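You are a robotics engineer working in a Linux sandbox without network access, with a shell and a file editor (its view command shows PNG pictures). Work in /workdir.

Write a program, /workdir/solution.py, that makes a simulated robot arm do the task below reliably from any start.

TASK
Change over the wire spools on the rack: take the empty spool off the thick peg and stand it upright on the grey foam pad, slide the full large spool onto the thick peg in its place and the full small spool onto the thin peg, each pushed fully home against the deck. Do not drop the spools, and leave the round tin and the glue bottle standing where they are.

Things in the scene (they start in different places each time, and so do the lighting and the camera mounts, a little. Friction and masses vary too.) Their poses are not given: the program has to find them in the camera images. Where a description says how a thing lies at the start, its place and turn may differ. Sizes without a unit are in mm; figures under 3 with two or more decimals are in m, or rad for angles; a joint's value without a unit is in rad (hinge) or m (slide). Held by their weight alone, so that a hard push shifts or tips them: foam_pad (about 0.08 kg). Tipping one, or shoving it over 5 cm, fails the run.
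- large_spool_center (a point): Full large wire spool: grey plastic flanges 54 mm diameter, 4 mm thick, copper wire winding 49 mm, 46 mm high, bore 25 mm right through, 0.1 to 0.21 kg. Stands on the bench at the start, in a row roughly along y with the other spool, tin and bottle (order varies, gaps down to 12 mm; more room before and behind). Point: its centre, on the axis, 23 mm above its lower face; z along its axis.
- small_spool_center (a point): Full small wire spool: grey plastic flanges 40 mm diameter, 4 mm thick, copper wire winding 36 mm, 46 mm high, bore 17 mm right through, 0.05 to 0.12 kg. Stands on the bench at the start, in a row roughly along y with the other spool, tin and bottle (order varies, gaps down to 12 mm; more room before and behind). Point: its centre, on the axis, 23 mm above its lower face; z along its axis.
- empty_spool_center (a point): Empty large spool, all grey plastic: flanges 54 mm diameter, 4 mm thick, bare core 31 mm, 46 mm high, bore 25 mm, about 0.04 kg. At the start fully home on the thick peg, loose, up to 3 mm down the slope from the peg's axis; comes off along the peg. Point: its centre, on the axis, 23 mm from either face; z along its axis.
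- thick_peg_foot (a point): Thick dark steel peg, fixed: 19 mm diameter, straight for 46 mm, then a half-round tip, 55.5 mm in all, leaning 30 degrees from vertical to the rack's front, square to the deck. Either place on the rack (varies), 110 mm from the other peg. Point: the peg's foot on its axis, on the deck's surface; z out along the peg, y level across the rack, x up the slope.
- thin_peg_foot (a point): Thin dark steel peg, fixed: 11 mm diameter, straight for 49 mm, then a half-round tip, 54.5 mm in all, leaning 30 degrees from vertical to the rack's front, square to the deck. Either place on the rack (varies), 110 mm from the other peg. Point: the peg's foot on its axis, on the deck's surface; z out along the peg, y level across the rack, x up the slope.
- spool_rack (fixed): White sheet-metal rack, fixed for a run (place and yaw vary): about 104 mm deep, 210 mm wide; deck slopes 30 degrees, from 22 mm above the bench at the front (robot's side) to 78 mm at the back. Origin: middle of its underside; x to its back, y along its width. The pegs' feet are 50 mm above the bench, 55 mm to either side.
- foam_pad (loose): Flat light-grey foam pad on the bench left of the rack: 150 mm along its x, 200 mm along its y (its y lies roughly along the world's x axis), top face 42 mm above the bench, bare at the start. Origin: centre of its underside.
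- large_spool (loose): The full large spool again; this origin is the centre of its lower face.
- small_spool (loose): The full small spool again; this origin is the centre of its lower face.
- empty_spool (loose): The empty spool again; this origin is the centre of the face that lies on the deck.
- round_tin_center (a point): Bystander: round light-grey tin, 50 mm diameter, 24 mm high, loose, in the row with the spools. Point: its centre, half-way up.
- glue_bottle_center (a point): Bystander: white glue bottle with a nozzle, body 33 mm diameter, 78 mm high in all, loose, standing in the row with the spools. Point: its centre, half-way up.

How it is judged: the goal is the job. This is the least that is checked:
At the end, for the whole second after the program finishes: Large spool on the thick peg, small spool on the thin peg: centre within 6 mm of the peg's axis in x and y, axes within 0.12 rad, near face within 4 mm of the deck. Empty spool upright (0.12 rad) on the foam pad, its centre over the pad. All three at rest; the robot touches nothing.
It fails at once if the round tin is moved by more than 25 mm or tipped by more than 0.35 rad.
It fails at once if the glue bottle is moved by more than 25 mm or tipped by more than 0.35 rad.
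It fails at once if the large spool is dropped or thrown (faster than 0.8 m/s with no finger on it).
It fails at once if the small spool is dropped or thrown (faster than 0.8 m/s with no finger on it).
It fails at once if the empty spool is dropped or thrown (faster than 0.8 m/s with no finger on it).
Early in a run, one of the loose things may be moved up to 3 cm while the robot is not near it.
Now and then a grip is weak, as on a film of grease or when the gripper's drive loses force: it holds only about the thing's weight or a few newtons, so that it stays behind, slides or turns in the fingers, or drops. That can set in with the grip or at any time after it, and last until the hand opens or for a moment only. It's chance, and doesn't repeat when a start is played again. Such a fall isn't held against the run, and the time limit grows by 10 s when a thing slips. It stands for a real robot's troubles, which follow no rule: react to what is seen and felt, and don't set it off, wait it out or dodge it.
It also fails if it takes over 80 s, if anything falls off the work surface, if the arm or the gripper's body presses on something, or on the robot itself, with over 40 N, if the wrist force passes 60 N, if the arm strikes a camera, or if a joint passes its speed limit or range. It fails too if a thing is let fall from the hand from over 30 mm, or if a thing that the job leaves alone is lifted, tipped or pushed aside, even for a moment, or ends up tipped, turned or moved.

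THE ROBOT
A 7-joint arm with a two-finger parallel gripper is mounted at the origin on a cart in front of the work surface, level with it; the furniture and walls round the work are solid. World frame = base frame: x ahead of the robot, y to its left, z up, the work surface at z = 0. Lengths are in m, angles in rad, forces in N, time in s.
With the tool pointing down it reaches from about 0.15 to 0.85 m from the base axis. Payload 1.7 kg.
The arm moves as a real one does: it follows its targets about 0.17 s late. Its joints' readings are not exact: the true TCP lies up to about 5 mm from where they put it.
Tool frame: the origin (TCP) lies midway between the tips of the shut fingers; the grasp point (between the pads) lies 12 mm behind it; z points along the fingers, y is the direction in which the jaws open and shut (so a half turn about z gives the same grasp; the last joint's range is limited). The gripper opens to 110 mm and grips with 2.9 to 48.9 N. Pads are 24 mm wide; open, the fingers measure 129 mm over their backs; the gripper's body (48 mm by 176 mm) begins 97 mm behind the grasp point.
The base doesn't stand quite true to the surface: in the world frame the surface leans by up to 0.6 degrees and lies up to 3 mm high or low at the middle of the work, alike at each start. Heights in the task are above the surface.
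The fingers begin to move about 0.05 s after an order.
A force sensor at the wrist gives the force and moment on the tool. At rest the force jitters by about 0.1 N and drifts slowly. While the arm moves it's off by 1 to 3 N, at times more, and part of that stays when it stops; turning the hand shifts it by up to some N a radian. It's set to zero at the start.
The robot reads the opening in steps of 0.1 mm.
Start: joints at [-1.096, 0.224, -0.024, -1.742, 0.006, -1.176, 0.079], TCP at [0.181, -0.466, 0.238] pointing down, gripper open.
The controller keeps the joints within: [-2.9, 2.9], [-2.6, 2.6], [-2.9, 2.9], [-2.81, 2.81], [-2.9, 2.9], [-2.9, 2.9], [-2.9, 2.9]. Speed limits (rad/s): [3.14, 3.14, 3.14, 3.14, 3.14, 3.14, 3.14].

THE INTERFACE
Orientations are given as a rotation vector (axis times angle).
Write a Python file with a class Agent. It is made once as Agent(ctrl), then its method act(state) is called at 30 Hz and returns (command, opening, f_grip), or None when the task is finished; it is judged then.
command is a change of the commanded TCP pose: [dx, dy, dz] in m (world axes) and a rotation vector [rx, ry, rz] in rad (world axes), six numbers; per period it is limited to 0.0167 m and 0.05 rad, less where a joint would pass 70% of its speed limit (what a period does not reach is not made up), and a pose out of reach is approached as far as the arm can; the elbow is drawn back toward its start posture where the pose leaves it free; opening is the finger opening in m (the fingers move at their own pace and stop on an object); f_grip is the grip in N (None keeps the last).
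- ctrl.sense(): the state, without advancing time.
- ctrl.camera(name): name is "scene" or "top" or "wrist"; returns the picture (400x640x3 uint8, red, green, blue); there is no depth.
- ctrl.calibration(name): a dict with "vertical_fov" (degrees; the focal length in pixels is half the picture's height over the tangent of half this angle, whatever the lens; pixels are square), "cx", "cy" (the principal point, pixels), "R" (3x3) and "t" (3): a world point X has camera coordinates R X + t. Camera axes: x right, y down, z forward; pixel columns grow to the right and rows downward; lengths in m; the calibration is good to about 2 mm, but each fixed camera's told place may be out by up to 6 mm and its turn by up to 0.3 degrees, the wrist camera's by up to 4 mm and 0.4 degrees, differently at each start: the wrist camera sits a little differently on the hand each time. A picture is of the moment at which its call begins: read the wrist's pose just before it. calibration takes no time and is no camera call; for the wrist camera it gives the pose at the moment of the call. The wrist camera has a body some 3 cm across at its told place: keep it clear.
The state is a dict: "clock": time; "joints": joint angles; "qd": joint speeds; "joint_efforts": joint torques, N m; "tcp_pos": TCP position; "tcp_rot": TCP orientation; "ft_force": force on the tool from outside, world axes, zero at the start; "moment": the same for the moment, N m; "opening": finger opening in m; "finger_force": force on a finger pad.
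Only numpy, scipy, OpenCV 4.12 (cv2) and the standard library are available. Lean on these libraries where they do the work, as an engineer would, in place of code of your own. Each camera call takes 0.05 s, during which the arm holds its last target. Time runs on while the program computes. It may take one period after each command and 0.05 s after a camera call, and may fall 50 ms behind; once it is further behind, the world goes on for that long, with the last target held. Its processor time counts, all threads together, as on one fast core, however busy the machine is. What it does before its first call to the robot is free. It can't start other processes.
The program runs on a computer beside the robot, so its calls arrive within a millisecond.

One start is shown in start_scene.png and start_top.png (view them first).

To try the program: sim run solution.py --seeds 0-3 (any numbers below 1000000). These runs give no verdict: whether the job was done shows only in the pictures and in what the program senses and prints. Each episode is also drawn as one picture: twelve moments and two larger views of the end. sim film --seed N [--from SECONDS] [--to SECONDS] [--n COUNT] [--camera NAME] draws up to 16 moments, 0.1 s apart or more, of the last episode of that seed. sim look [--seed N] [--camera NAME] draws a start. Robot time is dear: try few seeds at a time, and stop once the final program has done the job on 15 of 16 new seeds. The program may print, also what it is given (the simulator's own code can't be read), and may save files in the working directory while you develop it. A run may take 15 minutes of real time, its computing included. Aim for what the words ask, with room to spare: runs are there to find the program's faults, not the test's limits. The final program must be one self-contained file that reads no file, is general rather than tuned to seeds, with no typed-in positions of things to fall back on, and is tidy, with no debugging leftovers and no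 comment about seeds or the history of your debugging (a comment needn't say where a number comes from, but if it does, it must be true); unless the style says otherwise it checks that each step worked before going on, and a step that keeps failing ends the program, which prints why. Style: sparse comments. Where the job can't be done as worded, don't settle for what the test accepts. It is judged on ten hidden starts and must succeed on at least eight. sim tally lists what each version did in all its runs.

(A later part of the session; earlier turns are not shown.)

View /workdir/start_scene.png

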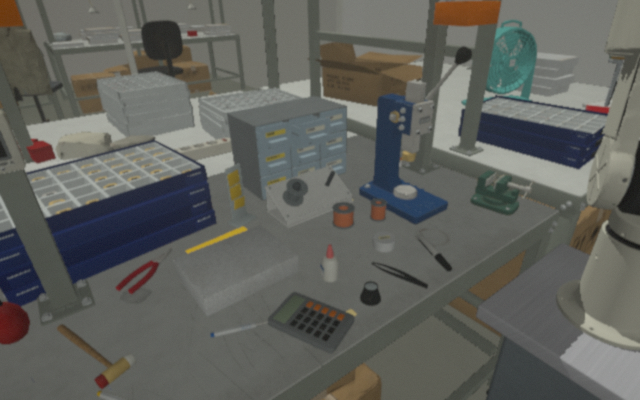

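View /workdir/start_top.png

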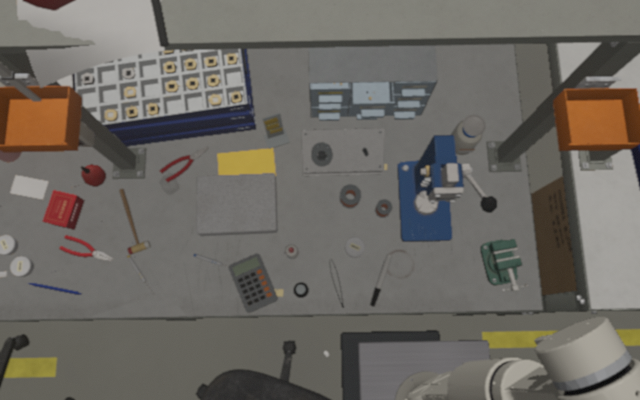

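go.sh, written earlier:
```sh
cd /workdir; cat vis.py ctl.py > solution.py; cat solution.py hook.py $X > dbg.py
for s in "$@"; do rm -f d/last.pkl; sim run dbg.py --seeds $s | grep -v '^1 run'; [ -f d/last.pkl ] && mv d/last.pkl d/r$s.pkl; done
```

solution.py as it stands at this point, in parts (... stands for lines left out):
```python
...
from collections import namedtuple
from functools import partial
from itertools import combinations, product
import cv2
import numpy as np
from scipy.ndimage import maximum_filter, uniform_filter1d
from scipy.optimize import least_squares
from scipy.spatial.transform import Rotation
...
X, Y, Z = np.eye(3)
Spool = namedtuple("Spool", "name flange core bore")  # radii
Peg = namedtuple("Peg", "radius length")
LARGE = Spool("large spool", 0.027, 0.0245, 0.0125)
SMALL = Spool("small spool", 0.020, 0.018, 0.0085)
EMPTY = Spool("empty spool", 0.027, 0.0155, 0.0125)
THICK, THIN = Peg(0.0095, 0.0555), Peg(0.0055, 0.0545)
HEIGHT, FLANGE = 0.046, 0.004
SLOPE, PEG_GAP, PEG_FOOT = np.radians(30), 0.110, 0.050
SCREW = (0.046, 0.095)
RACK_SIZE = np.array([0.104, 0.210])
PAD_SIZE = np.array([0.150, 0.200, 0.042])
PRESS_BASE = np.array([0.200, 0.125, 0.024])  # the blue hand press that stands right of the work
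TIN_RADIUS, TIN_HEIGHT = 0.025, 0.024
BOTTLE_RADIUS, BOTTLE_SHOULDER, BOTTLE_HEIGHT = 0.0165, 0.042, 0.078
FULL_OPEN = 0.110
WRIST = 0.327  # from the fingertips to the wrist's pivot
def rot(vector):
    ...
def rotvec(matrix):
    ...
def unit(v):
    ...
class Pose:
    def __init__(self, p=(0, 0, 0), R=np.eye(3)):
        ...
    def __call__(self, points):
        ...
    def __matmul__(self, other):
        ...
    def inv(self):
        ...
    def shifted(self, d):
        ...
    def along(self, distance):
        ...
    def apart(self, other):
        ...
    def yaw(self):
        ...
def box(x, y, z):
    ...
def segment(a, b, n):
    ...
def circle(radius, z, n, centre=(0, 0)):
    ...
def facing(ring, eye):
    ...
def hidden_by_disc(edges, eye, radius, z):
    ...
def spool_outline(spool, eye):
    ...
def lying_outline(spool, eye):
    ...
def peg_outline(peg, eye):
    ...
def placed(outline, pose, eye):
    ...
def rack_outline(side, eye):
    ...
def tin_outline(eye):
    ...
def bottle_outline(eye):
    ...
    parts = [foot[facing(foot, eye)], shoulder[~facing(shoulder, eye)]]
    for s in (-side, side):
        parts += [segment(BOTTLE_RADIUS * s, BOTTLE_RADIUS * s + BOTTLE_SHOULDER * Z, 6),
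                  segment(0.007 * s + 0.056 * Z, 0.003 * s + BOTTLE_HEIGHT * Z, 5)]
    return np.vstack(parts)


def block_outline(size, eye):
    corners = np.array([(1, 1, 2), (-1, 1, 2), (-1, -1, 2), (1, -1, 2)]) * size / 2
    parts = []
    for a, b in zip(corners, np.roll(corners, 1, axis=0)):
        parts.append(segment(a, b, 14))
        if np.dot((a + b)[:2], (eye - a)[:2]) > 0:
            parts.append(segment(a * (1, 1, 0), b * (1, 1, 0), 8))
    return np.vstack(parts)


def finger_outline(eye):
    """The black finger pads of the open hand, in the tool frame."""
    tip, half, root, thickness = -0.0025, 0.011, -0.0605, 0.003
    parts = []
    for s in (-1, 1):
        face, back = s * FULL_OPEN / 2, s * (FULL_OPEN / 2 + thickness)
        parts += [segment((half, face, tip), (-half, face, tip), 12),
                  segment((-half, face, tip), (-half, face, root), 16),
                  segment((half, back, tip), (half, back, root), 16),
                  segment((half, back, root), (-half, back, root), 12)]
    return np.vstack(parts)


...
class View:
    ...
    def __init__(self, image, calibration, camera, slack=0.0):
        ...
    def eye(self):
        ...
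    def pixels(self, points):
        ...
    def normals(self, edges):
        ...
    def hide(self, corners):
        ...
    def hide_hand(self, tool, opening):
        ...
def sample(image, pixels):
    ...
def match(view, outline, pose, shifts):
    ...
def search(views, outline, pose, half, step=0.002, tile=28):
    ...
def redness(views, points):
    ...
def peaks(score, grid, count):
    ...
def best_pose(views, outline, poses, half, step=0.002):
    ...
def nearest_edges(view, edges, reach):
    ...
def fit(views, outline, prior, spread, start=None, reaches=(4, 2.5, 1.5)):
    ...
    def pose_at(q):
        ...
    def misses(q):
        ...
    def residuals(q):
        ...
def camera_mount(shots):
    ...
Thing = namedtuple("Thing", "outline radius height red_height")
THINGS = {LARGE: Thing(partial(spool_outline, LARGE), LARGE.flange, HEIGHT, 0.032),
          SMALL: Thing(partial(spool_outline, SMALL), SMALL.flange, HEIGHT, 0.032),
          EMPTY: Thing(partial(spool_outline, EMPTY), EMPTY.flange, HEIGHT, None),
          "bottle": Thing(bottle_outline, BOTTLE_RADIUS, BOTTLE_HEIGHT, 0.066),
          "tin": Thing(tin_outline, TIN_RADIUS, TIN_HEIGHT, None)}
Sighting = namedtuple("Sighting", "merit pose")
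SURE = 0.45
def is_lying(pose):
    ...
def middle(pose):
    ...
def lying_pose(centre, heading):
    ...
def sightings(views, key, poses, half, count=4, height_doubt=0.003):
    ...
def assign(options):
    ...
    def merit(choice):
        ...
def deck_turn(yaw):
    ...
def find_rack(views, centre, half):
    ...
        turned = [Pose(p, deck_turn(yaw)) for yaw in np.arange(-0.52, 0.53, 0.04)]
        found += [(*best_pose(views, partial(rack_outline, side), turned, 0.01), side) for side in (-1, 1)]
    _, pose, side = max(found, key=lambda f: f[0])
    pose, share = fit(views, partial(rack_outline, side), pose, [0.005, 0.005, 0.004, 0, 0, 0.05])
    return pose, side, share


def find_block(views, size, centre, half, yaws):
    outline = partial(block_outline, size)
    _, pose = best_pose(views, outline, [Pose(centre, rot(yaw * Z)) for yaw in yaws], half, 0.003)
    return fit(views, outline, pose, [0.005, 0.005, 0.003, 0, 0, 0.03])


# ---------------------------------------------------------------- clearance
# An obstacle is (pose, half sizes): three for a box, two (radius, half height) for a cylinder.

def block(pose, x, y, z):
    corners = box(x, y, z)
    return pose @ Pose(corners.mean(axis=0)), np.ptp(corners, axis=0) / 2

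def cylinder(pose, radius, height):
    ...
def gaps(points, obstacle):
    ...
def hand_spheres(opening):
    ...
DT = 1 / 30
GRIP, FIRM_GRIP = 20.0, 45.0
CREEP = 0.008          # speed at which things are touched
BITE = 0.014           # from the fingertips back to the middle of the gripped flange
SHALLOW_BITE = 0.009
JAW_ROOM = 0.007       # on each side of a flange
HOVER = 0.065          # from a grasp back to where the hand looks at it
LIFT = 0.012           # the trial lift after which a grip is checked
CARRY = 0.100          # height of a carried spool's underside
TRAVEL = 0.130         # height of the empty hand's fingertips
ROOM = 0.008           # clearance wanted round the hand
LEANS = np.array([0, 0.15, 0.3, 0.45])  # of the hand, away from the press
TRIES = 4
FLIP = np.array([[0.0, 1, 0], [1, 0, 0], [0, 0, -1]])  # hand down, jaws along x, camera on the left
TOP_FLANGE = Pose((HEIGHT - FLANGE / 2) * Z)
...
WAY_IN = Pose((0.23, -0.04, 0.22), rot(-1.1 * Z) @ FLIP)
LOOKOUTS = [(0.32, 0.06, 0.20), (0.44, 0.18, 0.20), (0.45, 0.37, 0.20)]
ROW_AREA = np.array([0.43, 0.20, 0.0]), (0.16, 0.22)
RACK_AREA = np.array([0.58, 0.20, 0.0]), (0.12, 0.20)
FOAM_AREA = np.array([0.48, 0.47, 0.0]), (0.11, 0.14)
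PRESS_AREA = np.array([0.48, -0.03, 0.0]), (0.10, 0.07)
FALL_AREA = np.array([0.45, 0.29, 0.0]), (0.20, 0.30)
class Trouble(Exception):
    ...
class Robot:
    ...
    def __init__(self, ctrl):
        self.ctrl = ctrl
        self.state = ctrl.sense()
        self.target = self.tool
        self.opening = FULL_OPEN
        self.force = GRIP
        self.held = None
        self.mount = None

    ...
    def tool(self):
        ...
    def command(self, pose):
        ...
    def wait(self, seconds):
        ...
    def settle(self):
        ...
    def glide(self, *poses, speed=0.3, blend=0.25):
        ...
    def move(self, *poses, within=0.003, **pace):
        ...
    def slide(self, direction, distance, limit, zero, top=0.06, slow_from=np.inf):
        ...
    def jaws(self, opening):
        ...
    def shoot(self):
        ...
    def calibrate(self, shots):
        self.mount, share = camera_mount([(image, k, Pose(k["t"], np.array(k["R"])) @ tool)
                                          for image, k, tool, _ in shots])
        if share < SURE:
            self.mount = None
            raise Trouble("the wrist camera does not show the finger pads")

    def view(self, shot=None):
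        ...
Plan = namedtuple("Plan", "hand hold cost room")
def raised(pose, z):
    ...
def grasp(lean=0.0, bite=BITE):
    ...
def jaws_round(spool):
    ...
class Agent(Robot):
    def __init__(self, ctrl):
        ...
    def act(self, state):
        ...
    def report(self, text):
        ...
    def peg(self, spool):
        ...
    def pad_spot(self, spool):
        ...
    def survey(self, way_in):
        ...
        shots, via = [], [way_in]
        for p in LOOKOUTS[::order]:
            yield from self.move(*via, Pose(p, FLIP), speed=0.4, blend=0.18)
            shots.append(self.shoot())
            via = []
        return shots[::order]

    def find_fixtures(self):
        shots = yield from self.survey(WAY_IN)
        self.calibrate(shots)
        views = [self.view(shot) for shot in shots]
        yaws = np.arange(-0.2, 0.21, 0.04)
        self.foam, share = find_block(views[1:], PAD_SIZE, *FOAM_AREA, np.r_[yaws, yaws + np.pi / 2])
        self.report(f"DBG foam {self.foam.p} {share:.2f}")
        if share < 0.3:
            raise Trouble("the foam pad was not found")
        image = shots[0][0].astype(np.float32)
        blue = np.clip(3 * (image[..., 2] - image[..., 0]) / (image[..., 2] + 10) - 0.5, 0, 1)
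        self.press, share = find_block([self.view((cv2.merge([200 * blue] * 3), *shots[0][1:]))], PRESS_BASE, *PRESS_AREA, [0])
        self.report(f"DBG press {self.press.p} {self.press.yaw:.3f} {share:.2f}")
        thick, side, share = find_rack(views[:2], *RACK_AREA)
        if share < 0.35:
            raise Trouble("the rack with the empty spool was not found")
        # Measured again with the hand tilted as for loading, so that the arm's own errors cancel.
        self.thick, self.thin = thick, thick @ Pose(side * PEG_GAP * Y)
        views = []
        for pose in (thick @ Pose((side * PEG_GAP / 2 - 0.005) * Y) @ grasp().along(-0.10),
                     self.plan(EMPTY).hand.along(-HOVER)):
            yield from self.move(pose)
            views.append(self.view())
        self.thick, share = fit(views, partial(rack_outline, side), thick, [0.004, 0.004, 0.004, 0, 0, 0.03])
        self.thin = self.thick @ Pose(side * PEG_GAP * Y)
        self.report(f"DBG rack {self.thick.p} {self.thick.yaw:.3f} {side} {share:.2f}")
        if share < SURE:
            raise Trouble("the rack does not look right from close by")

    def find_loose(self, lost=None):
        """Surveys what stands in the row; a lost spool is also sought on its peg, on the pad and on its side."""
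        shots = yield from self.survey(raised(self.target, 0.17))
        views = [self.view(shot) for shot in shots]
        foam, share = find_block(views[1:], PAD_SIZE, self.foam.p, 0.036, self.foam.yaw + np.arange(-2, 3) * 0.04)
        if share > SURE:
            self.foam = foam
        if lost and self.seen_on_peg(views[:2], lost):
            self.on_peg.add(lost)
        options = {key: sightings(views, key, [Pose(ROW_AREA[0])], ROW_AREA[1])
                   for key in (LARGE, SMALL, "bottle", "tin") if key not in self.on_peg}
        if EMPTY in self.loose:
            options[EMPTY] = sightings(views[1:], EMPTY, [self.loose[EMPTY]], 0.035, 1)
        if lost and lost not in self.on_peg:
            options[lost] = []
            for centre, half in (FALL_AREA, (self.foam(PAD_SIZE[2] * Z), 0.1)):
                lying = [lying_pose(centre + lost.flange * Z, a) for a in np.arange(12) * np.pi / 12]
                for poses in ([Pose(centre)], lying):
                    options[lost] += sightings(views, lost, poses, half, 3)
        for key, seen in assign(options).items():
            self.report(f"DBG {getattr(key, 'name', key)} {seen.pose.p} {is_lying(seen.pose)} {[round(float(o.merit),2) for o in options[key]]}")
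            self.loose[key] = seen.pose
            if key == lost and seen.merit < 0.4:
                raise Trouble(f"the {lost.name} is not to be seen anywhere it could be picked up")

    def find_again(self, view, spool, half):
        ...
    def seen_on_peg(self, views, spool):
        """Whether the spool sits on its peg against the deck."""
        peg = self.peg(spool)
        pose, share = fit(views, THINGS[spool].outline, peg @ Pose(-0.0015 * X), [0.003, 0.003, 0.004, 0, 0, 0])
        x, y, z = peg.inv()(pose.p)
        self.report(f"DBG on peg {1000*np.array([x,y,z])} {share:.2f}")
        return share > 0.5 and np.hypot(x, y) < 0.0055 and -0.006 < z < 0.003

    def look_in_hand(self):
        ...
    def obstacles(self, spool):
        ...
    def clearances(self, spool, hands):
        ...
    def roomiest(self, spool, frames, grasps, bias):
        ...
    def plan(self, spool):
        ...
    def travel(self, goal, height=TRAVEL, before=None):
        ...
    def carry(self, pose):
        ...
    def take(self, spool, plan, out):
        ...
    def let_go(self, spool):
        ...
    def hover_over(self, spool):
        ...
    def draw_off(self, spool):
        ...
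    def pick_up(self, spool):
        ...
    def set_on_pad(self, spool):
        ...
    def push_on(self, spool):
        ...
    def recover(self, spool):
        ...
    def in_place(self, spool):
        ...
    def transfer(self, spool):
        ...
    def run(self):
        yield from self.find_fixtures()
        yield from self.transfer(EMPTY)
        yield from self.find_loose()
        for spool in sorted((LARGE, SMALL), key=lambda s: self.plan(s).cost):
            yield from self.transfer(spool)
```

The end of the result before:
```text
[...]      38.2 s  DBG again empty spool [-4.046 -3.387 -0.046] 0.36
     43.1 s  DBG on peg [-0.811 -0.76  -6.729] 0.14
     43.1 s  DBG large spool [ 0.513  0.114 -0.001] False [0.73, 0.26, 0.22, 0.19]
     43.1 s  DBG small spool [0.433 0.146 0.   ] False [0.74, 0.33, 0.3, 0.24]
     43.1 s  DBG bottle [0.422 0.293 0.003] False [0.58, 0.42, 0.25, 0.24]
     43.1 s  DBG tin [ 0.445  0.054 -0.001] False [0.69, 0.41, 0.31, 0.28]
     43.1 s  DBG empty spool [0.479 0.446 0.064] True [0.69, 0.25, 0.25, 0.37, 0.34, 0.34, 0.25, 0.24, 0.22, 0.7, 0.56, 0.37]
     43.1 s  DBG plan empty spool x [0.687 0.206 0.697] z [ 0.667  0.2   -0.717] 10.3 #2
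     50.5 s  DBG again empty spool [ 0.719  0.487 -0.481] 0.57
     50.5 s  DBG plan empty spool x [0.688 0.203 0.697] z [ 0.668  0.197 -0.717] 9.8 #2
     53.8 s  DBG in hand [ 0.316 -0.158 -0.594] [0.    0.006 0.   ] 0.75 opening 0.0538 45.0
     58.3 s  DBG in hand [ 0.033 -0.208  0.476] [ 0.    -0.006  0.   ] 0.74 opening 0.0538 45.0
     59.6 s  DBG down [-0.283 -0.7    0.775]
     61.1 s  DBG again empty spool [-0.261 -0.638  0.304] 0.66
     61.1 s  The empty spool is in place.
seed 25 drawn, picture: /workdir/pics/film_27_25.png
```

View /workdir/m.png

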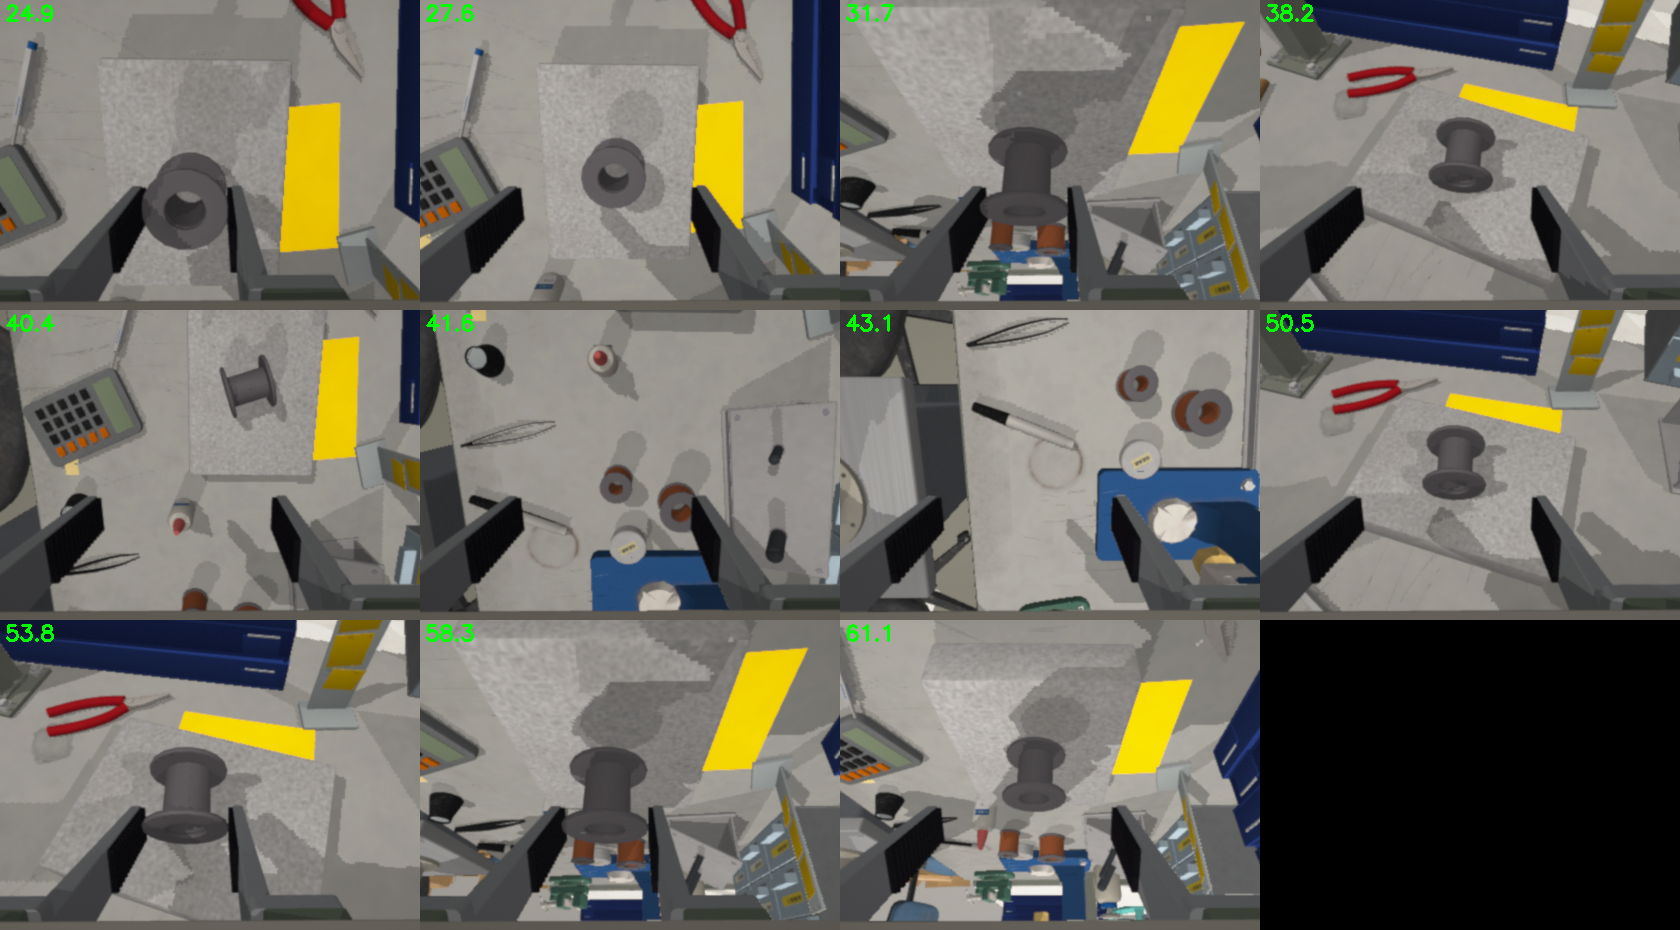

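```bash
cd /workdir; python3 - <<'E'
s=open('vis.py').read()
a=s.index("def block_outline");b=s.index("def finger_outline")
s=s[:a]+'''def block_outline(size, eye, silhouette=False):
    corners = np.array([(1, 1, 2), (-1, 1, 2), (-1, -1, 2), (1, -1, 2)]) * size / 2
    parts = []
    for a, b in zip(corners, np.roll(corners, 1, axis=0)):
        side_shows = np.dot((a + b)[:2], (eye - a)[:2]) > 0
        if side_shows:
            parts.append(segment(a * (1, 1, 0), b * (1, 1, 0), 14))
        if not (side_shows and silhouette):
            parts.append(segment(a, b, 14))
    return np.vstack(parts)


'''+s[b:]
a=s.index("def find_block");b=s.index("# ---------------------------------------------------------------- clearance")
s=s[:a]+'''def find_foam(views, centre, half, yaws):
    outline = partial(block_outline, PAD_SIZE)
    _, pose = best_pose(views, outline, [Pose(centre, rot(yaw * Z)) for yaw in yaws], half, 0.003)
    return fit(views, outline, pose, [0.005, 0.005, 0.003, 0, 0, 0.03])


def blueness(image):
    red, _, blue = cv2.split(image.astype(np.float32))
    return cv2.merge([200 * np.clip(3 * (blue - red) / (blue + 10) - 0.5, 0, 1)] * 3)


def find_press(blue_view, centre, half):
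    outline = partial(block_outline, PRESS_BASE, silhouette=True)
    _, pose = best_pose([blue_view], outline, [Pose(centre)], half)
    return fit([blue_view], outline, pose, [0.004, 0.004, 0, 0, 0, 0])[0]


'''+s[b:]
s=s.replace("\n\n\n\n","\n\n\n")
open('vis.py','w').write(s)
s=open('ctl.py').read()
a=s.index("        image = shots[0][0]");b=s.index("        self.report(f\"DBG press")
s=s[:a]+"        self.press = find_press(self.view((blueness(shots[0][0]), *shots[0][1:])), *PRESS_AREA)\n"+s[b:]
s=s.replace("find_block(views[1:], PAD_SIZE, ","find_foam(views[1:], ")
s=s.replace("np.hypot(x, y) < 0.0055","np.hypot(x, y) < 0.009").replace("CARRY = 0.100 ","CARRY = 0.112 ").replace("seen.merit < 0.4:","seen.merit < SURE:")
s=s.replace('''    def find_fixtures(self):
        shots = yield from self.survey(WAY_IN)''','''    def find_fixtures(self):
        shots = yield from self.survey(WAY_IN if self.target.p[1] < WAY_IN.p[1] else raised(self.target, 0.17))''')
s=s.replace('''        yield from self.find_fixtures()
        yield from self.transfer(EMPTY)''','''        try:
            yield from self.find_fixtures()
        except Trouble as trouble:
            self.report(f"Looking again: {trouble}.")
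            yield from self.find_fixtures()
        yield from self.transfer(EMPTY)''')
s=s.replace("            self.mount = None\n            raise","            raise")
open('ctl.py','w').write(s)
E
cat > mk.sh <<'E'
cd /workdir; cat vis.py ctl.py | grep -v 'DBG' > solution.py
E
sed -i 's/cat vis.py ctl.py > solution.py; cat solution.py hook.py/cat vis.py ctl.py hook.py/' go.sh; bash mk.sh
cat > t5.py <<'E'
from solution import *
import pickle,glob
np.set_printoptions(precision=3,suppress=True,linewidth=170)
for f in sorted(glob.glob('d/r*.pkl')):
    sh,log,m,p=pickle.load(open(f,'rb'));m=Pose(*m)
    def V(s,blue=False):
        t=Pose(s[3],s[4]);v=View(blueness(s[1]) if blue else s[1],s[2],m@t.inv(),.002);v.hide_hand(t,s[5]);return v
    v=[V(s) for s in sh[:3]];yaws=np.arange(-.2,.21,.04)
    fo,share=find_foam(v[1:],*FOAM_AREA,np.r_[yaws,yaws+np.pi/2])
    ol=partial(block_outline,PAD_SIZE);al=[]
    for y in np.r_[yaws,yaws+np.pi/2]: al+=peaks(*search(v[1:],ol,Pose(FOAM_AREA[0],rot(y*Z)),FOAM_AREA[1],.003),6)
    print(f,find_press(V(sh[0],True),*PRESS_AREA).p,fo.p,round(share,2),'best',round(max(a for a,b in al),2),'far',round(max(a for a,b in al if np.abs(b-fo.p).max()>.04),2))
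E
python3 t5.py; cat solution.py | sed -n '/^# -* robot/,$p'; awk 'length>120{print FILENAME": "FNR}' solution.py
```

```text
d/r1.pkl [ 0.496 -0.026  0.   ] [ 0.482  0.472 -0.003] 0.78 best 0.41 far 0.32
d/r13.pkl [ 0.495 -0.025  0.   ] [ 0.496  0.476 -0.001] 0.55 best 0.31 far 0.25
d/r20.pkl [ 0.496 -0.025  0.   ] [ 0.486  0.467 -0.002] 0.65 best 0.35 far 0.22
d/r21.pkl [ 0.495 -0.024  0.   ] [ 0.521  0.417 -0.003] 0.7 best 0.41 far 0.38
d/r23.pkl [ 0.495 -0.024  0.   ] [ 0.514  0.421 -0.009] 0.59 best 0.3 far 0.22
d/r24.pkl [ 0.494 -0.024  0.   ] [ 0.488  0.384 -0.002] 0.82 best 0.5 far 0.27
d/r25.pkl [ 0.495 -0.024  0.   ] [ 0.51   0.441 -0.003] 0.56 best 0.28 far 0.19
d/r5.pkl [ 0.495 -0.025  0.   ] [ 0.488  0.396 -0.003] 0.75 best 0.43 far 0.28
d/r7.pkl [ 0.495 -0.024  0.   ] [ 0.516  0.398 -0.001] 0.59 best 0.36 far 0.27
d/r9.pkl [ 0.496 -0.026  0.   ] [ 0.535  0.409 -0.002] 0.73 best 0.41 far 0.26
# ---------------------------------------------------------------- robot

DT = 1 / 30
GRIP, FIRM_GRIP = 20.0, 45.0
CREEP = 0.008          # speed at which things are touched
BITE = 0.014           # from the fingertips back to the middle of the gripped flange
SHALLOW_BITE = 0.009
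JAW_ROOM = 0.007       # on each side of a flange
HOVER = 0.065          # from a grasp back to where the hand looks at it
LIFT = 0.012           # the trial lift after which a grip is checked
CARRY = 0.112          # height of a carried spool's underside
TRAVEL = 0.130         # height of the empty hand's fingertips
ROOM = 0.008           # clearance wanted round the hand
LEANS = np.array([0, 0.15, 0.3, 0.45])  # of the hand, away from the press
TRIES = 4
FLIP = np.array([[0.0, 1, 0], [1, 0, 0], [0, 0, -1]])  # hand down, jaws along x, camera on the left
TOP_FLANGE = Pose((HEIGHT - FLANGE / 2) * Z)

# Where the hand goes to see the bench, and the areas searched (centre, half sizes).
WAY_IN = Pose((0.23, -0.04, 0.22), rot(-1.1 * Z) @ FLIP)
LOOKOUTS = [(0.32, 0.06, 0.20), (0.44, 0.18, 0.20), (0.45, 0.37, 0.20)]
ROW_AREA = np.array([0.43, 0.20, 0.0]), (0.16, 0.22)
RACK_AREA = np.array([0.58, 0.20, 0.0]), (0.12, 0.20)
FOAM_AREA = np.array([0.48, 0.47, 0.0]), (0.11, 0.14)
PRESS_AREA = np.array([0.48, -0.03, 0.0]), (0.10, 0.07)
FALL_AREA = np.array([0.45, 0.29, 0.0]), (0.20, 0.30)


class Trouble(Exception):
    """A step did not work."""


class Robot:
    """Motions, written as generators that yield one command per period."""

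    def __init__(self, ctrl):
        self.ctrl = ctrl
        self.state = ctrl.sense()
        self.target = self.tool
        self.opening = FULL_OPEN
        self.force = GRIP
        self.held = None
        self.mount = None

    @property
    def tool(self):
        return Pose(self.state["tcp_pos"], rot(self.state["tcp_rot"]))

    def command(self, pose):
        if self.held and self.state["opening"] < 2 * self.held.flange - 0.010:
            spool, self.held = self.held, None
            raise Trouble(f"the {spool.name} slipped out of the fingers")
        if self.held and self.state["finger_force"] < 0.93 * GRIP:
            self.force = FIRM_GRIP
        shift, turn = pose.p - self.target.p, rotvec(pose.R @ self.target.R.T)
        share = 1 / max(1, np.linalg.norm(shift) / 0.016, np.linalg.norm(turn) / 0.048)
        self.target = Pose(self.target.p + share * shift, rot(share * turn) @ self.target.R)
        return np.r_[shift, turn] * share, self.opening, self.force

    def wait(self, seconds):
        """Holds still; returns the mean wrist force."""
        forces = []
        for _ in range(round(seconds / DT)):
            yield self.command(self.target)
            forces.append(self.state["ft_force"])
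        return np.mean(forces, axis=0)

    def settle(self):
        yield from self.wait(0.2)
        for _ in range(20):
            if np.abs(self.state["qd"]).max() < 0.03:
                break
            yield self.command(self.target)

    def glide(self, *poses, speed=0.3, blend=0.25):
        """Follows a path through the poses with rounded corners, without waiting for the arm."""
        start = self.target
        knots = np.array([np.r_[pose.p, rotvec(pose.R @ start.R.T)] for pose in (start, *poses)])
        legs = np.diff(knots, axis=0)
        spans = np.maximum(np.linalg.norm(legs[:, :3], axis=1) / speed, np.linalg.norm(legs[:, 3:], axis=1) / 1.2)
        times = np.r_[0, np.cumsum(spans + 1e-6)]
        ticks = np.arange(-blend, times[-1] + blend + DT, DT)
        path = np.column_stack([np.interp(ticks, times, column) for column in knots.T])
        for _ in range(2):
            path = uniform_filter1d(path, round(blend / DT) | 1, axis=0, mode="nearest")
        for point in path[1:]:
            yield self.command(Pose(point[:3], rot(point[3:]) @ start.R))

    def move(self, *poses, within=0.003, **pace):
        """Moves through free space and checks that the hand arrived."""
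        goal = poses[-1]
        yield from self.glide(*poses, **pace)
        for _ in range(4):
            yield from self.settle()
            miss, turn = self.tool.apart(goal)
            if miss < within and turn < 0.015:
                return
            self.target = self.tool
            yield from self.glide(goal, speed=0.1, blend=0.07)
        if miss > 0.003 or turn > 0.03:
            raise Trouble("the hand cannot reach its goal")

    def slide(self, direction, distance, limit, zero, top=0.06, slow_from=np.inf):
        """Travels along a line, giving way sideways; returns True if a force of limit stopped it."""
        start, speed, load = self.target.p, 0.0, 0.0
        for _ in range(round(6 / DT)):
            force = self.state["ft_force"] - zero
            against = -force @ direction
            side = force + against * direction
            load += 0.6 * (np.linalg.norm(side) - load)
            if against > limit or load > 20:
                # The arm trails its target, so the target must come back or the force would keep rising.
                lead = (self.target.p - self.tool.p) @ direction
                yield self.command(self.target.shifted(-(lead - 0.0003) * direction))
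                return True
            left = distance - (self.target.p - start) @ direction
            if left < 1e-5 and (self.target.p - self.tool.p) @ direction < 0.0015:
                return False
            wanted = np.clip(CREEP + 2.5 * (slow_from - (self.tool.p - start) @ direction), CREEP, top)
            speed = min(speed + 0.008, max(left, 0) / DT, wanted * np.clip(1.6 - max(against, load / 2) / 4, 0.25, 1))
            give = unit(side) * min(0.0005 * max(load - 2, 0), 0.006)
            yield self.command(self.target.shifted((speed * direction + give) * DT))
        return True

    def jaws(self, opening):
        """Sets the opening and waits for the fingers to stop."""
        self.opening = opening
        yield from self.wait(0.13)
        for _ in range(30):
            before = self.state["opening"]
            yield self.command(self.target)
            if abs(self.state["opening"] - before) < 0.0002:
                break

    def shoot(self):
        self.state = self.ctrl.sense()
        calibration = self.ctrl.calibration("wrist")
        return self.ctrl.camera("wrist"), calibration, self.tool, self.state["opening"]

    def calibrate(self, shots):
        self.mount, share = camera_mount([(image, k, Pose(k["t"], np.array(k["R"])) @ tool)
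                                          for image, k, tool, _ in shots])
        if share < SURE:
            raise Trouble("the wrist camera does not show the finger pads")

    def view(self, shot=None):
        image, calibration, tool, opening = shot or self.shoot()
        view = View(image, calibration, self.mount @ tool.inv(), slack=0.002)
        view.hide_hand(tool, opening)
        return view


Plan = namedtuple("Plan", "hand hold cost room")


def raised(pose, z):
    return pose.shifted(max(z - pose.p[2], 0) * Z)


def grasp(lean=0.0, bite=BITE):
    """The hand on a spool's top flange, in the spool's frame, leaning towards the camera's side."""
    return TOP_FLANGE @ Pose(R=rot(-lean * X)) @ Pose(-bite * Z, FLIP)


def jaws_round(spool):
    return 2 * (spool.flange + JAW_ROOM)


class Agent(Robot):
    def __init__(self, ctrl):
        super().__init__(ctrl)
        self.thick = self.thin = self.foam = self.press = None
        self.on_peg = {EMPTY}
        self.loose = {}      # thing -> pose, for whatever rests on the bench or the pad
        self.hold = None     # the held spool's pose in the tool frame
        self.job = self.run()

    def act(self, state):
        self.state = state
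        try:
            return next(self.job, None)
        except Trouble as trouble:
            self.report(f"Giving up: {trouble}.")
            return None

    def report(self, text):
        print(f"{self.state['clock']:5.1f} s  {text}")

    def peg(self, spool):
        return self.thin if spool is SMALL else self.thick

    def pad_spot(self, spool):
        """The empty spool's place on the pad, or the place beside it where a full one may be regripped."""
        left = self.foam.R[:, 1] * np.sign(self.foam.R[1, 1] + self.foam.R[0, 1])
        return Pose(self.foam(PAD_SIZE[2] * Z) + (0.015 if spool is EMPTY else -0.06) * left)

    # ---- looking

    def survey(self, way_in):
        """Pictures of the work area from the lookouts, listed right to left."""
        self.opening = FULL_OPEN
        order = 1 if way_in.p[1] < LOOKOUTS[1][1] else -1
        shots, via = [], [way_in]
        for p in LOOKOUTS[::order]:
            yield from self.move(*via, Pose(p, FLIP), speed=0.4, blend=0.18)
            shots.append(self.shoot())
            via = []
        return shots[::order]

    def find_fixtures(self):
        shots = yield from self.survey(WAY_IN if self.target.p[1] < WAY_IN.p[1] else raised(self.target, 0.17))
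        self.calibrate(shots)
        views = [self.view(shot) for shot in shots]
        yaws = np.arange(-0.2, 0.21, 0.04)
        self.foam, share = find_foam(views[1:], *FOAM_AREA, np.r_[yaws, yaws + np.pi / 2])
        if share < 0.3:
            raise Trouble("the foam pad was not found")
        self.press = find_press(self.view((blueness(shots[0][0]), *shots[0][1:])), *PRESS_AREA)
        thick, side, share = find_rack(views[:2], *RACK_AREA)
        if share < 0.35:
            raise Trouble("the rack with the empty spool was not found")
        # Measured again with the hand tilted as for loading, so that the arm's own errors cancel.
        self.thick, self.thin = thick, thick @ Pose(side * PEG_GAP * Y)
        views = []
        for pose in (thick @ Pose((side * PEG_GAP / 2 - 0.005) * Y) @ grasp().along(-0.10),
                     self.plan(EMPTY).hand.along(-HOVER)):
            yield from self.move(pose)
            views.append(self.view())
        self.thick, share = fit(views, partial(rack_outline, side), thick, [0.004, 0.004, 0.004, 0, 0, 0.03])
        self.thin = self.thick @ Pose(side * PEG_GAP * Y)
        if share < SURE:
            raise Trouble("the rack does not look right from close by")

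    def find_loose(self, lost=None):
        """Surveys what stands in the row; a lost spool is also sought on its peg, on the pad and on its side."""
        shots = yield from self.survey(raised(self.target, 0.17))
        views = [self.view(shot) for shot in shots]
        foam, share = find_foam(views[1:], self.foam.p, 0.036, self.foam.yaw + np.arange(-2, 3) * 0.04)
        if share > SURE:
            self.foam = foam
        if lost and self.seen_on_peg(views[:2], lost):
            self.on_peg.add(lost)
        options = {key: sightings(views, key, [Pose(ROW_AREA[0])], ROW_AREA[1])
                   for key in (LARGE, SMALL, "bottle", "tin") if key not in self.on_peg}
        if EMPTY in self.loose:
            options[EMPTY] = sightings(views[1:], EMPTY, [self.loose[EMPTY]], 0.035, 1)
        if lost and lost not in self.on_peg:
            options[lost] = []
            for centre, half in (FALL_AREA, (self.foam(PAD_SIZE[2] * Z), 0.1)):
                lying = [lying_pose(centre + lost.flange * Z, a) for a in np.arange(12) * np.pi / 12]
                for poses in ([Pose(centre)], lying):
                    options[lost] += sightings(views, lost, poses, half, 3)
        for key, seen in assign(options).items():
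            self.loose[key] = seen.pose
            if key == lost and seen.merit < SURE:
                raise Trouble(f"the {lost.name} is not to be seen anywhere it could be picked up")

    def find_again(self, view, spool, half):
        """Looks for a spool near its last pose; returns whether it was seen."""
        last = self.loose[spool]
        seen = sightings([view], spool, [last], half, 2, height_doubt=0.0004)[0]
        if seen.merit > SURE:
            self.loose[spool] = seen.pose
        return seen.merit > SURE

    def seen_on_peg(self, views, spool):
        """Whether the spool sits on its peg against the deck."""
        peg = self.peg(spool)
        pose, share = fit(views, THINGS[spool].outline, peg @ Pose(-0.0015 * X), [0.003, 0.003, 0.004, 0, 0, 0])
        x, y, z = peg.inv()(pose.p)
        return share > 0.5 and np.hypot(x, y) < 0.009 and -0.006 < z < 0.003

    def look_in_hand(self):
        """Updates the hold; returns how far the spool has slid and swung between the pads."""
        view = self.view()
        view.camera = self.mount
        outline, last = THINGS[self.held].outline, self.hold
        pose, share = fit([view], outline, last, [0.003, 0.001, 0.002, 0, 0.03, 0])
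        if share < 0.62:
            shifts = box(np.arange(-0.012, 0.0121, 0.001), (0,), np.arange(-0.008, BITE + 0.003, 0.002))
            guesses = []
            for swing, roll in product(np.arange(-0.9, 0.91, 0.1), (-0.15, 0, 0.15)):
                guess = last @ TOP_FLANGE @ Pose(R=rot(swing * X + roll * Y)) @ TOP_FLANGE.inv()
                score = match(view, outline, guess, shifts)[:, 0]
                guesses.append((score.max(), guess.shifted(shifts[score.argmax()])))
            guesses.sort(key=lambda g: -g[0])
            fits = [fit([view], outline, guess, [0.003, 0.002, 0.003, 0.05, 0.05, 0]) for _, guess in guesses[:3]]
            pose, share = max([(pose, share + 0.05)] + fits, key=lambda f: f[1])
        if share < SURE:
            return np.inf, np.inf
        self.hold = pose
        return (pose @ TOP_FLANGE).apart(last @ TOP_FLANGE)

    # ---- planning

    def obstacles(self, spool):
        deck = Pose((self.thick.p + self.thin.p) / 2, self.thick.R)
        found = [block(deck, (-0.060, 0.058), (-0.105, 0.105), (-0.03, 0)),
                 block(deck, (-0.061, -0.054), (-0.105, 0.105), (-0.02, 0.004)),
                 (self.foam.along(PAD_SIZE[2] / 2), PAD_SIZE / 2),
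                 (self.press.along(PRESS_BASE[2] / 2 - 0.004), PRESS_BASE / 2),
                 block(self.press, (0.02, 0.105), (-0.03, 0.032), (0, 0.27)),        # column
                 block(self.press, (-0.04, 0.06), (-0.03, 0.047), (0.11, 0.275)),    # head
                 block(self.press, (-0.12, 0.02), (-0.075, -0.025), (0.25, 0.39)),   # lever
                 block(self.press, (-0.03, 0.02), (-0.02, 0.025), (0.25, 0.31))]     # ram
        for other, peg in ((LARGE, THICK), (SMALL, THIN)):
            loaded = other in self.on_peg
            found.append(cylinder(self.peg(other), other.flange + 0.003 if loaded else peg.radius, peg.length))
        return found + [cylinder(pose, THINGS[key].radius, THINGS[key].height)
                        for key, pose in self.loose.items() if key != spool]

    def clearances(self, spool, hands):
        """For each hand pose and obstacle, the least gap there, on the way in and on the way up."""
        centres, radii = hand_spheres(jaws_round(spool))
        points = np.array([[way(centres) for way in (hand, hand.along(-0.03), hand.along(-HOVER), hand.shifted(0.07 * Z))]
                           for hand in hands])
        return np.column_stack([(gaps(points, obstacle) - radii).min(axis=(1, 2)) for obstacle in self.obstacles(spool)])

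    def roomiest(self, spool, frames, grasps, bias):
        """Of the grasps in the given spool frames, the one with room there and at the spool's peg."""
        hands = [frame @ hand for frame, hand in product(frames, grasps)]
        room = self.clearances(spool, hands)
        if spool is not EMPTY:
            at_peg = self.clearances(spool, [self.peg(spool) @ hand for hand in grasps])
            room = np.hstack([room, np.tile(at_peg, (len(frames), 1))])
        cramped = np.array([np.hypot(*hand.along(-WRIST - HOVER).p[:2]) < 0.26 for hand in hands])
        cost = np.sum(np.maximum(ROOM - room, 0) ** 2, axis=1) / ROOM + 0.02 * cramped + np.ravel(bias)
        best = cost.argmin()
        return Plan(hands[best], grasps[best % len(grasps)].inv(), cost[best], room[best].min())

    def plan(self, spool):
        if spool in self.on_peg:
            return self.roomiest(spool, [self.peg(spool) @ Pose(-0.0005 * X)], [grasp(a) for a in LEANS], 0.003 * LEANS)
        at = self.loose[spool]
        if is_lying(at):
            yaws = np.arctan2(at.R[0, 2], -at.R[1, 2]) + np.pi * np.arange(-2, 2)
            yaws = yaws[(-3.8 < yaws) & (yaws < 1.5)]
            return self.roomiest(spool, [lying_pose(middle(at), yaw) for yaw in yaws],
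                                 [grasp(a, SHALLOW_BITE) for a in (0.8, 1.05)], np.repeat(0.001 * np.abs(yaws + 1.2), 2))
        yaws = np.arange(-1.8, 1.21, 0.15)
        return self.roomiest(spool, [Pose(at.p, rot(yaw * Z)) for yaw in yaws],
                             [grasp(a, bite) for bite in (BITE, SHALLOW_BITE) for a in LEANS],
                             np.add.outer(0.001 * np.abs(yaws), np.r_[0.003 * LEANS, 0.003 * LEANS + 0.005]))

    # ---- handling

    def travel(self, goal, height=TRAVEL, before=None):
        """Goes up, across in a bow away from the press, and down."""
        start, end = raised(self.target, height), raised(before or goal, height)
        halfway = Pose((start.p + end.p) / 2, rot(rotvec(end.R @ start.R.T) / 2) @ start.R)
        halfway.p[1] = max(halfway.p[1], self.press.p[1] + 0.14)
        yaws = [(np.arctan2(hand.R[1, 1], hand.R[0, 1]) + 4) % (2 * np.pi) - 4 for hand in (start, end)]
        if np.ptp(yaws) > 2:
            # The short way round could run into the last joint's limit.
            yield from self.glide(start, Pose(halfway.p + 0.04 * Y, rot(np.mean(yaws) * Z) @ FLIP))
            yield from self.move(end, goal)
        else:
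            yield from self.move(start, halfway, end, goal)

    def carry(self, pose):
        """Takes the held spool over everything to a pose."""
        goal = pose @ self.hold.inv()
        yield from self.travel(goal, CARRY + HEIGHT - BITE, goal.shifted(0.012 * pose.R[:, 2]))

    def take(self, spool, plan, out):
        """Grips a spool, lifts it a little along out and checks the grip; returns the force reading before."""
        hand, hold, reach = plan.hand, plan.hold, BITE + 0.012
        lying = is_lying(hand @ hold)
        self.opening, self.force = jaws_round(spool), FIRM_GRIP if lying else GRIP
        yield from self.move(hand.along(-reach), speed=0.15, blend=0.12, within=0.001)
        zero = yield from self.wait(0.1)
        blocked = yield from self.slide(hand.R[:, 2], reach, 5, zero, top=0.05)
        if blocked:
            if self.tool.apart(hand)[0] > 0.006:
                raise Trouble(f"the fingers hit something beside the {spool.name}")
            yield from self.glide(self.target.along(-0.001), blend=0.07)
        yield from self.wait(0.1)
        yield from self.jaws(0.0)
        if abs(self.state["opening"] - 2 * spool.flange) > 0.0035:
            raise Trouble(f"the fingers missed the {spool.name}")
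        self.held, self.hold = spool, Pose(R=hold.R).shifted(self.tool.inv()((hand @ hold).p) * (1, 0, 1))
        self.on_peg.discard(spool)
        yield from self.slide(out, LIFT, 12, zero)
        yield from self.wait(0.13)
        slid, swung = self.look_in_hand()
        if (slid > 0.007 or swung > 0.15 or self.state["finger_force"] < 0.93 * GRIP) and not lying:
            yield from self.slide(-out, LIFT, 5, zero, top=0.025)
            self.held = None
            raise Trouble(f"the grip on the {spool.name} is not firm")
        return zero

    def let_go(self, spool):
        self.held, self.force = None, GRIP
        yield from self.jaws(jaws_round(spool))
        hover = self.target.along(-HOVER)
        yield from self.glide(hover.along(0.025), speed=0.15, blend=0.12)
        self.opening = FULL_OPEN
        yield from self.move(hover, speed=0.2, blend=0.1)

    def hover_over(self, spool):
        plan = self.plan(spool)
        if plan.room < -0.004:
            raise Trouble(f"there is no room to grip the {spool.name}")
        hover = plan.hand.along(-HOVER)
        shift, turn = self.target.apart(hover)
        if shift > 0.05 or turn > 0.35:
            yield from self.travel(hover)
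        elif shift > 0.005 or turn > 0.05:
            yield from self.move(hover, blend=0.12)
        return plan

    def draw_off(self, spool):
        out = self.peg(spool).R[:, 2]
        plan = yield from self.hover_over(spool)
        zero = yield from self.take(spool, plan, out)
        if (yield from self.slide(out, THICK.length + 0.008 - LIFT, 12, zero)):
            yield from self.slide(-out, THICK.length, 8, zero, top=0.015)
            self.held = None
            raise Trouble(f"the {spool.name} sticks on its peg")

    def pick_up(self, spool):
        yield from self.hover_over(spool)
        if not self.find_again(self.view(), spool, 0.035):
            raise Trouble(f"the {spool.name} is not where it was")
        plan = yield from self.hover_over(spool)
        yield from self.take(spool, plan, Z)

    def set_on_pad(self, spool):
        spot = self.pad_spot(spool)
        yield from self.carry(spot.along(0.022))
        self.loose[spool] = spot
        slid, swung = self.look_in_hand()
        if slid > 0.004 or swung > 0.05:
            yield from self.move(spot.along(0.022) @ self.hold.inv(), speed=0.1, blend=0.12)
        zero = yield from self.wait(0.1)
        height = (self.tool @ self.hold).p[2] - spot.p[2]
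        yield from self.slide(-Z, height + 0.012, 2.5, zero, slow_from=height - 0.005 if slid < np.inf else 0)
        yield from self.let_go(spool)
        if not self.find_again(self.view(), spool, 0.012):
            raise Trouble(f"the {spool.name} is not standing on the pad")

    def push_on(self, spool):
        """Slides the held spool down its peg until it presses on the deck."""
        peg, mouth, entry = self.peg(spool), THICK.length + 0.005, 0.016
        yield from self.carry(peg.along(mouth + 0.010))
        slid, _ = self.look_in_hand()
        if slid == np.inf or self.clearances(spool, [peg @ self.hold.inv()]).min() < -0.004:
            raise Trouble(f"the {spool.name} has turned in the fingers")
        yield from self.move(peg.along(mouth) @ self.hold.inv(), within=0.0008, speed=0.1, blend=0.1)
        zero = yield from self.wait(0.1)
        down = -peg.R[:, 2]
        if not (yield from self.slide(down, entry, 8, zero, top=0.035)):
            yield from self.slide(down, mouth - entry + 0.007, 6, zero, slow_from=mouth - entry - 0.004)
        gap = peg.inv()((self.tool @ self.hold).p)[2]
        if gap > 0.02:
            yield from self.slide(-down, mouth - gap, 15, zero)
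            raise Trouble(f"the {spool.name} jams on its peg")
        self.loose.pop(spool)
        yield from self.let_go(spool)
        if not self.seen_on_peg([self.view()], spool):
            raise Trouble(f"the {spool.name} is not home on its peg")
        self.on_peg.add(spool)

    # ---- the job

    def recover(self, spool):
        """Frees the hand and finds out where the spool is."""
        if self.held:
            try:
                yield from self.set_on_pad(spool)
                return
            except Trouble as trouble:
                if self.held:
                    raise
                self.report(f"Recovering: {trouble}.")
        yield from self.let_go(spool)
        yield from self.wait(0.3)
        view = self.view()
        self.on_peg.discard(spool)
        if self.seen_on_peg([view], spool):
            self.on_peg.add(spool)
        elif spool not in self.loose or not self.find_again(view, spool, 0.02):
            self.loose.pop(spool, None)
            yield from self.find_loose(spool)
        if spool in self.on_peg:
            self.loose.pop(spool, None)

    def in_place(self, spool):
        if spool is not EMPTY:
            return spool in self.on_peg
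        if spool not in self.loose or is_lying(self.loose[spool]):
            return False
        offset = self.foam.inv()(self.loose[spool].p)
        return np.all(np.abs(offset[:2]) < PAD_SIZE[:2] / 2 - spool.flange) and offset[2] > PAD_SIZE[2] / 2

    def transfer(self, spool):
        for _ in range(TRIES):
            try:
                yield from self.draw_off(spool) if spool in self.on_peg else self.pick_up(spool)
                yield from self.set_on_pad(spool) if spool is EMPTY else self.push_on(spool)
            except Trouble as trouble:
                self.report(f"Recovering: {trouble}.")
                yield from self.recover(spool)
            if self.in_place(spool):
                self.report(f"The {spool.name} is in place.")
                return
        raise Trouble(f"the {spool.name} could not be moved in {TRIES} tries")

    def run(self):
        try:
            yield from self.find_fixtures()
        except Trouble as trouble:
            self.report(f"Looking again: {trouble}.")
            yield from self.find_fixtures()
        yield from self.transfer(EMPTY)
        yield from self.find_loose()
        for spool in sorted((LARGE, SMALL), key=lambda s: self.plan(s).cost):
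            yield from self.transfer(spool)
solution.py: 804
solution.py: 806
solution.py: 828
```

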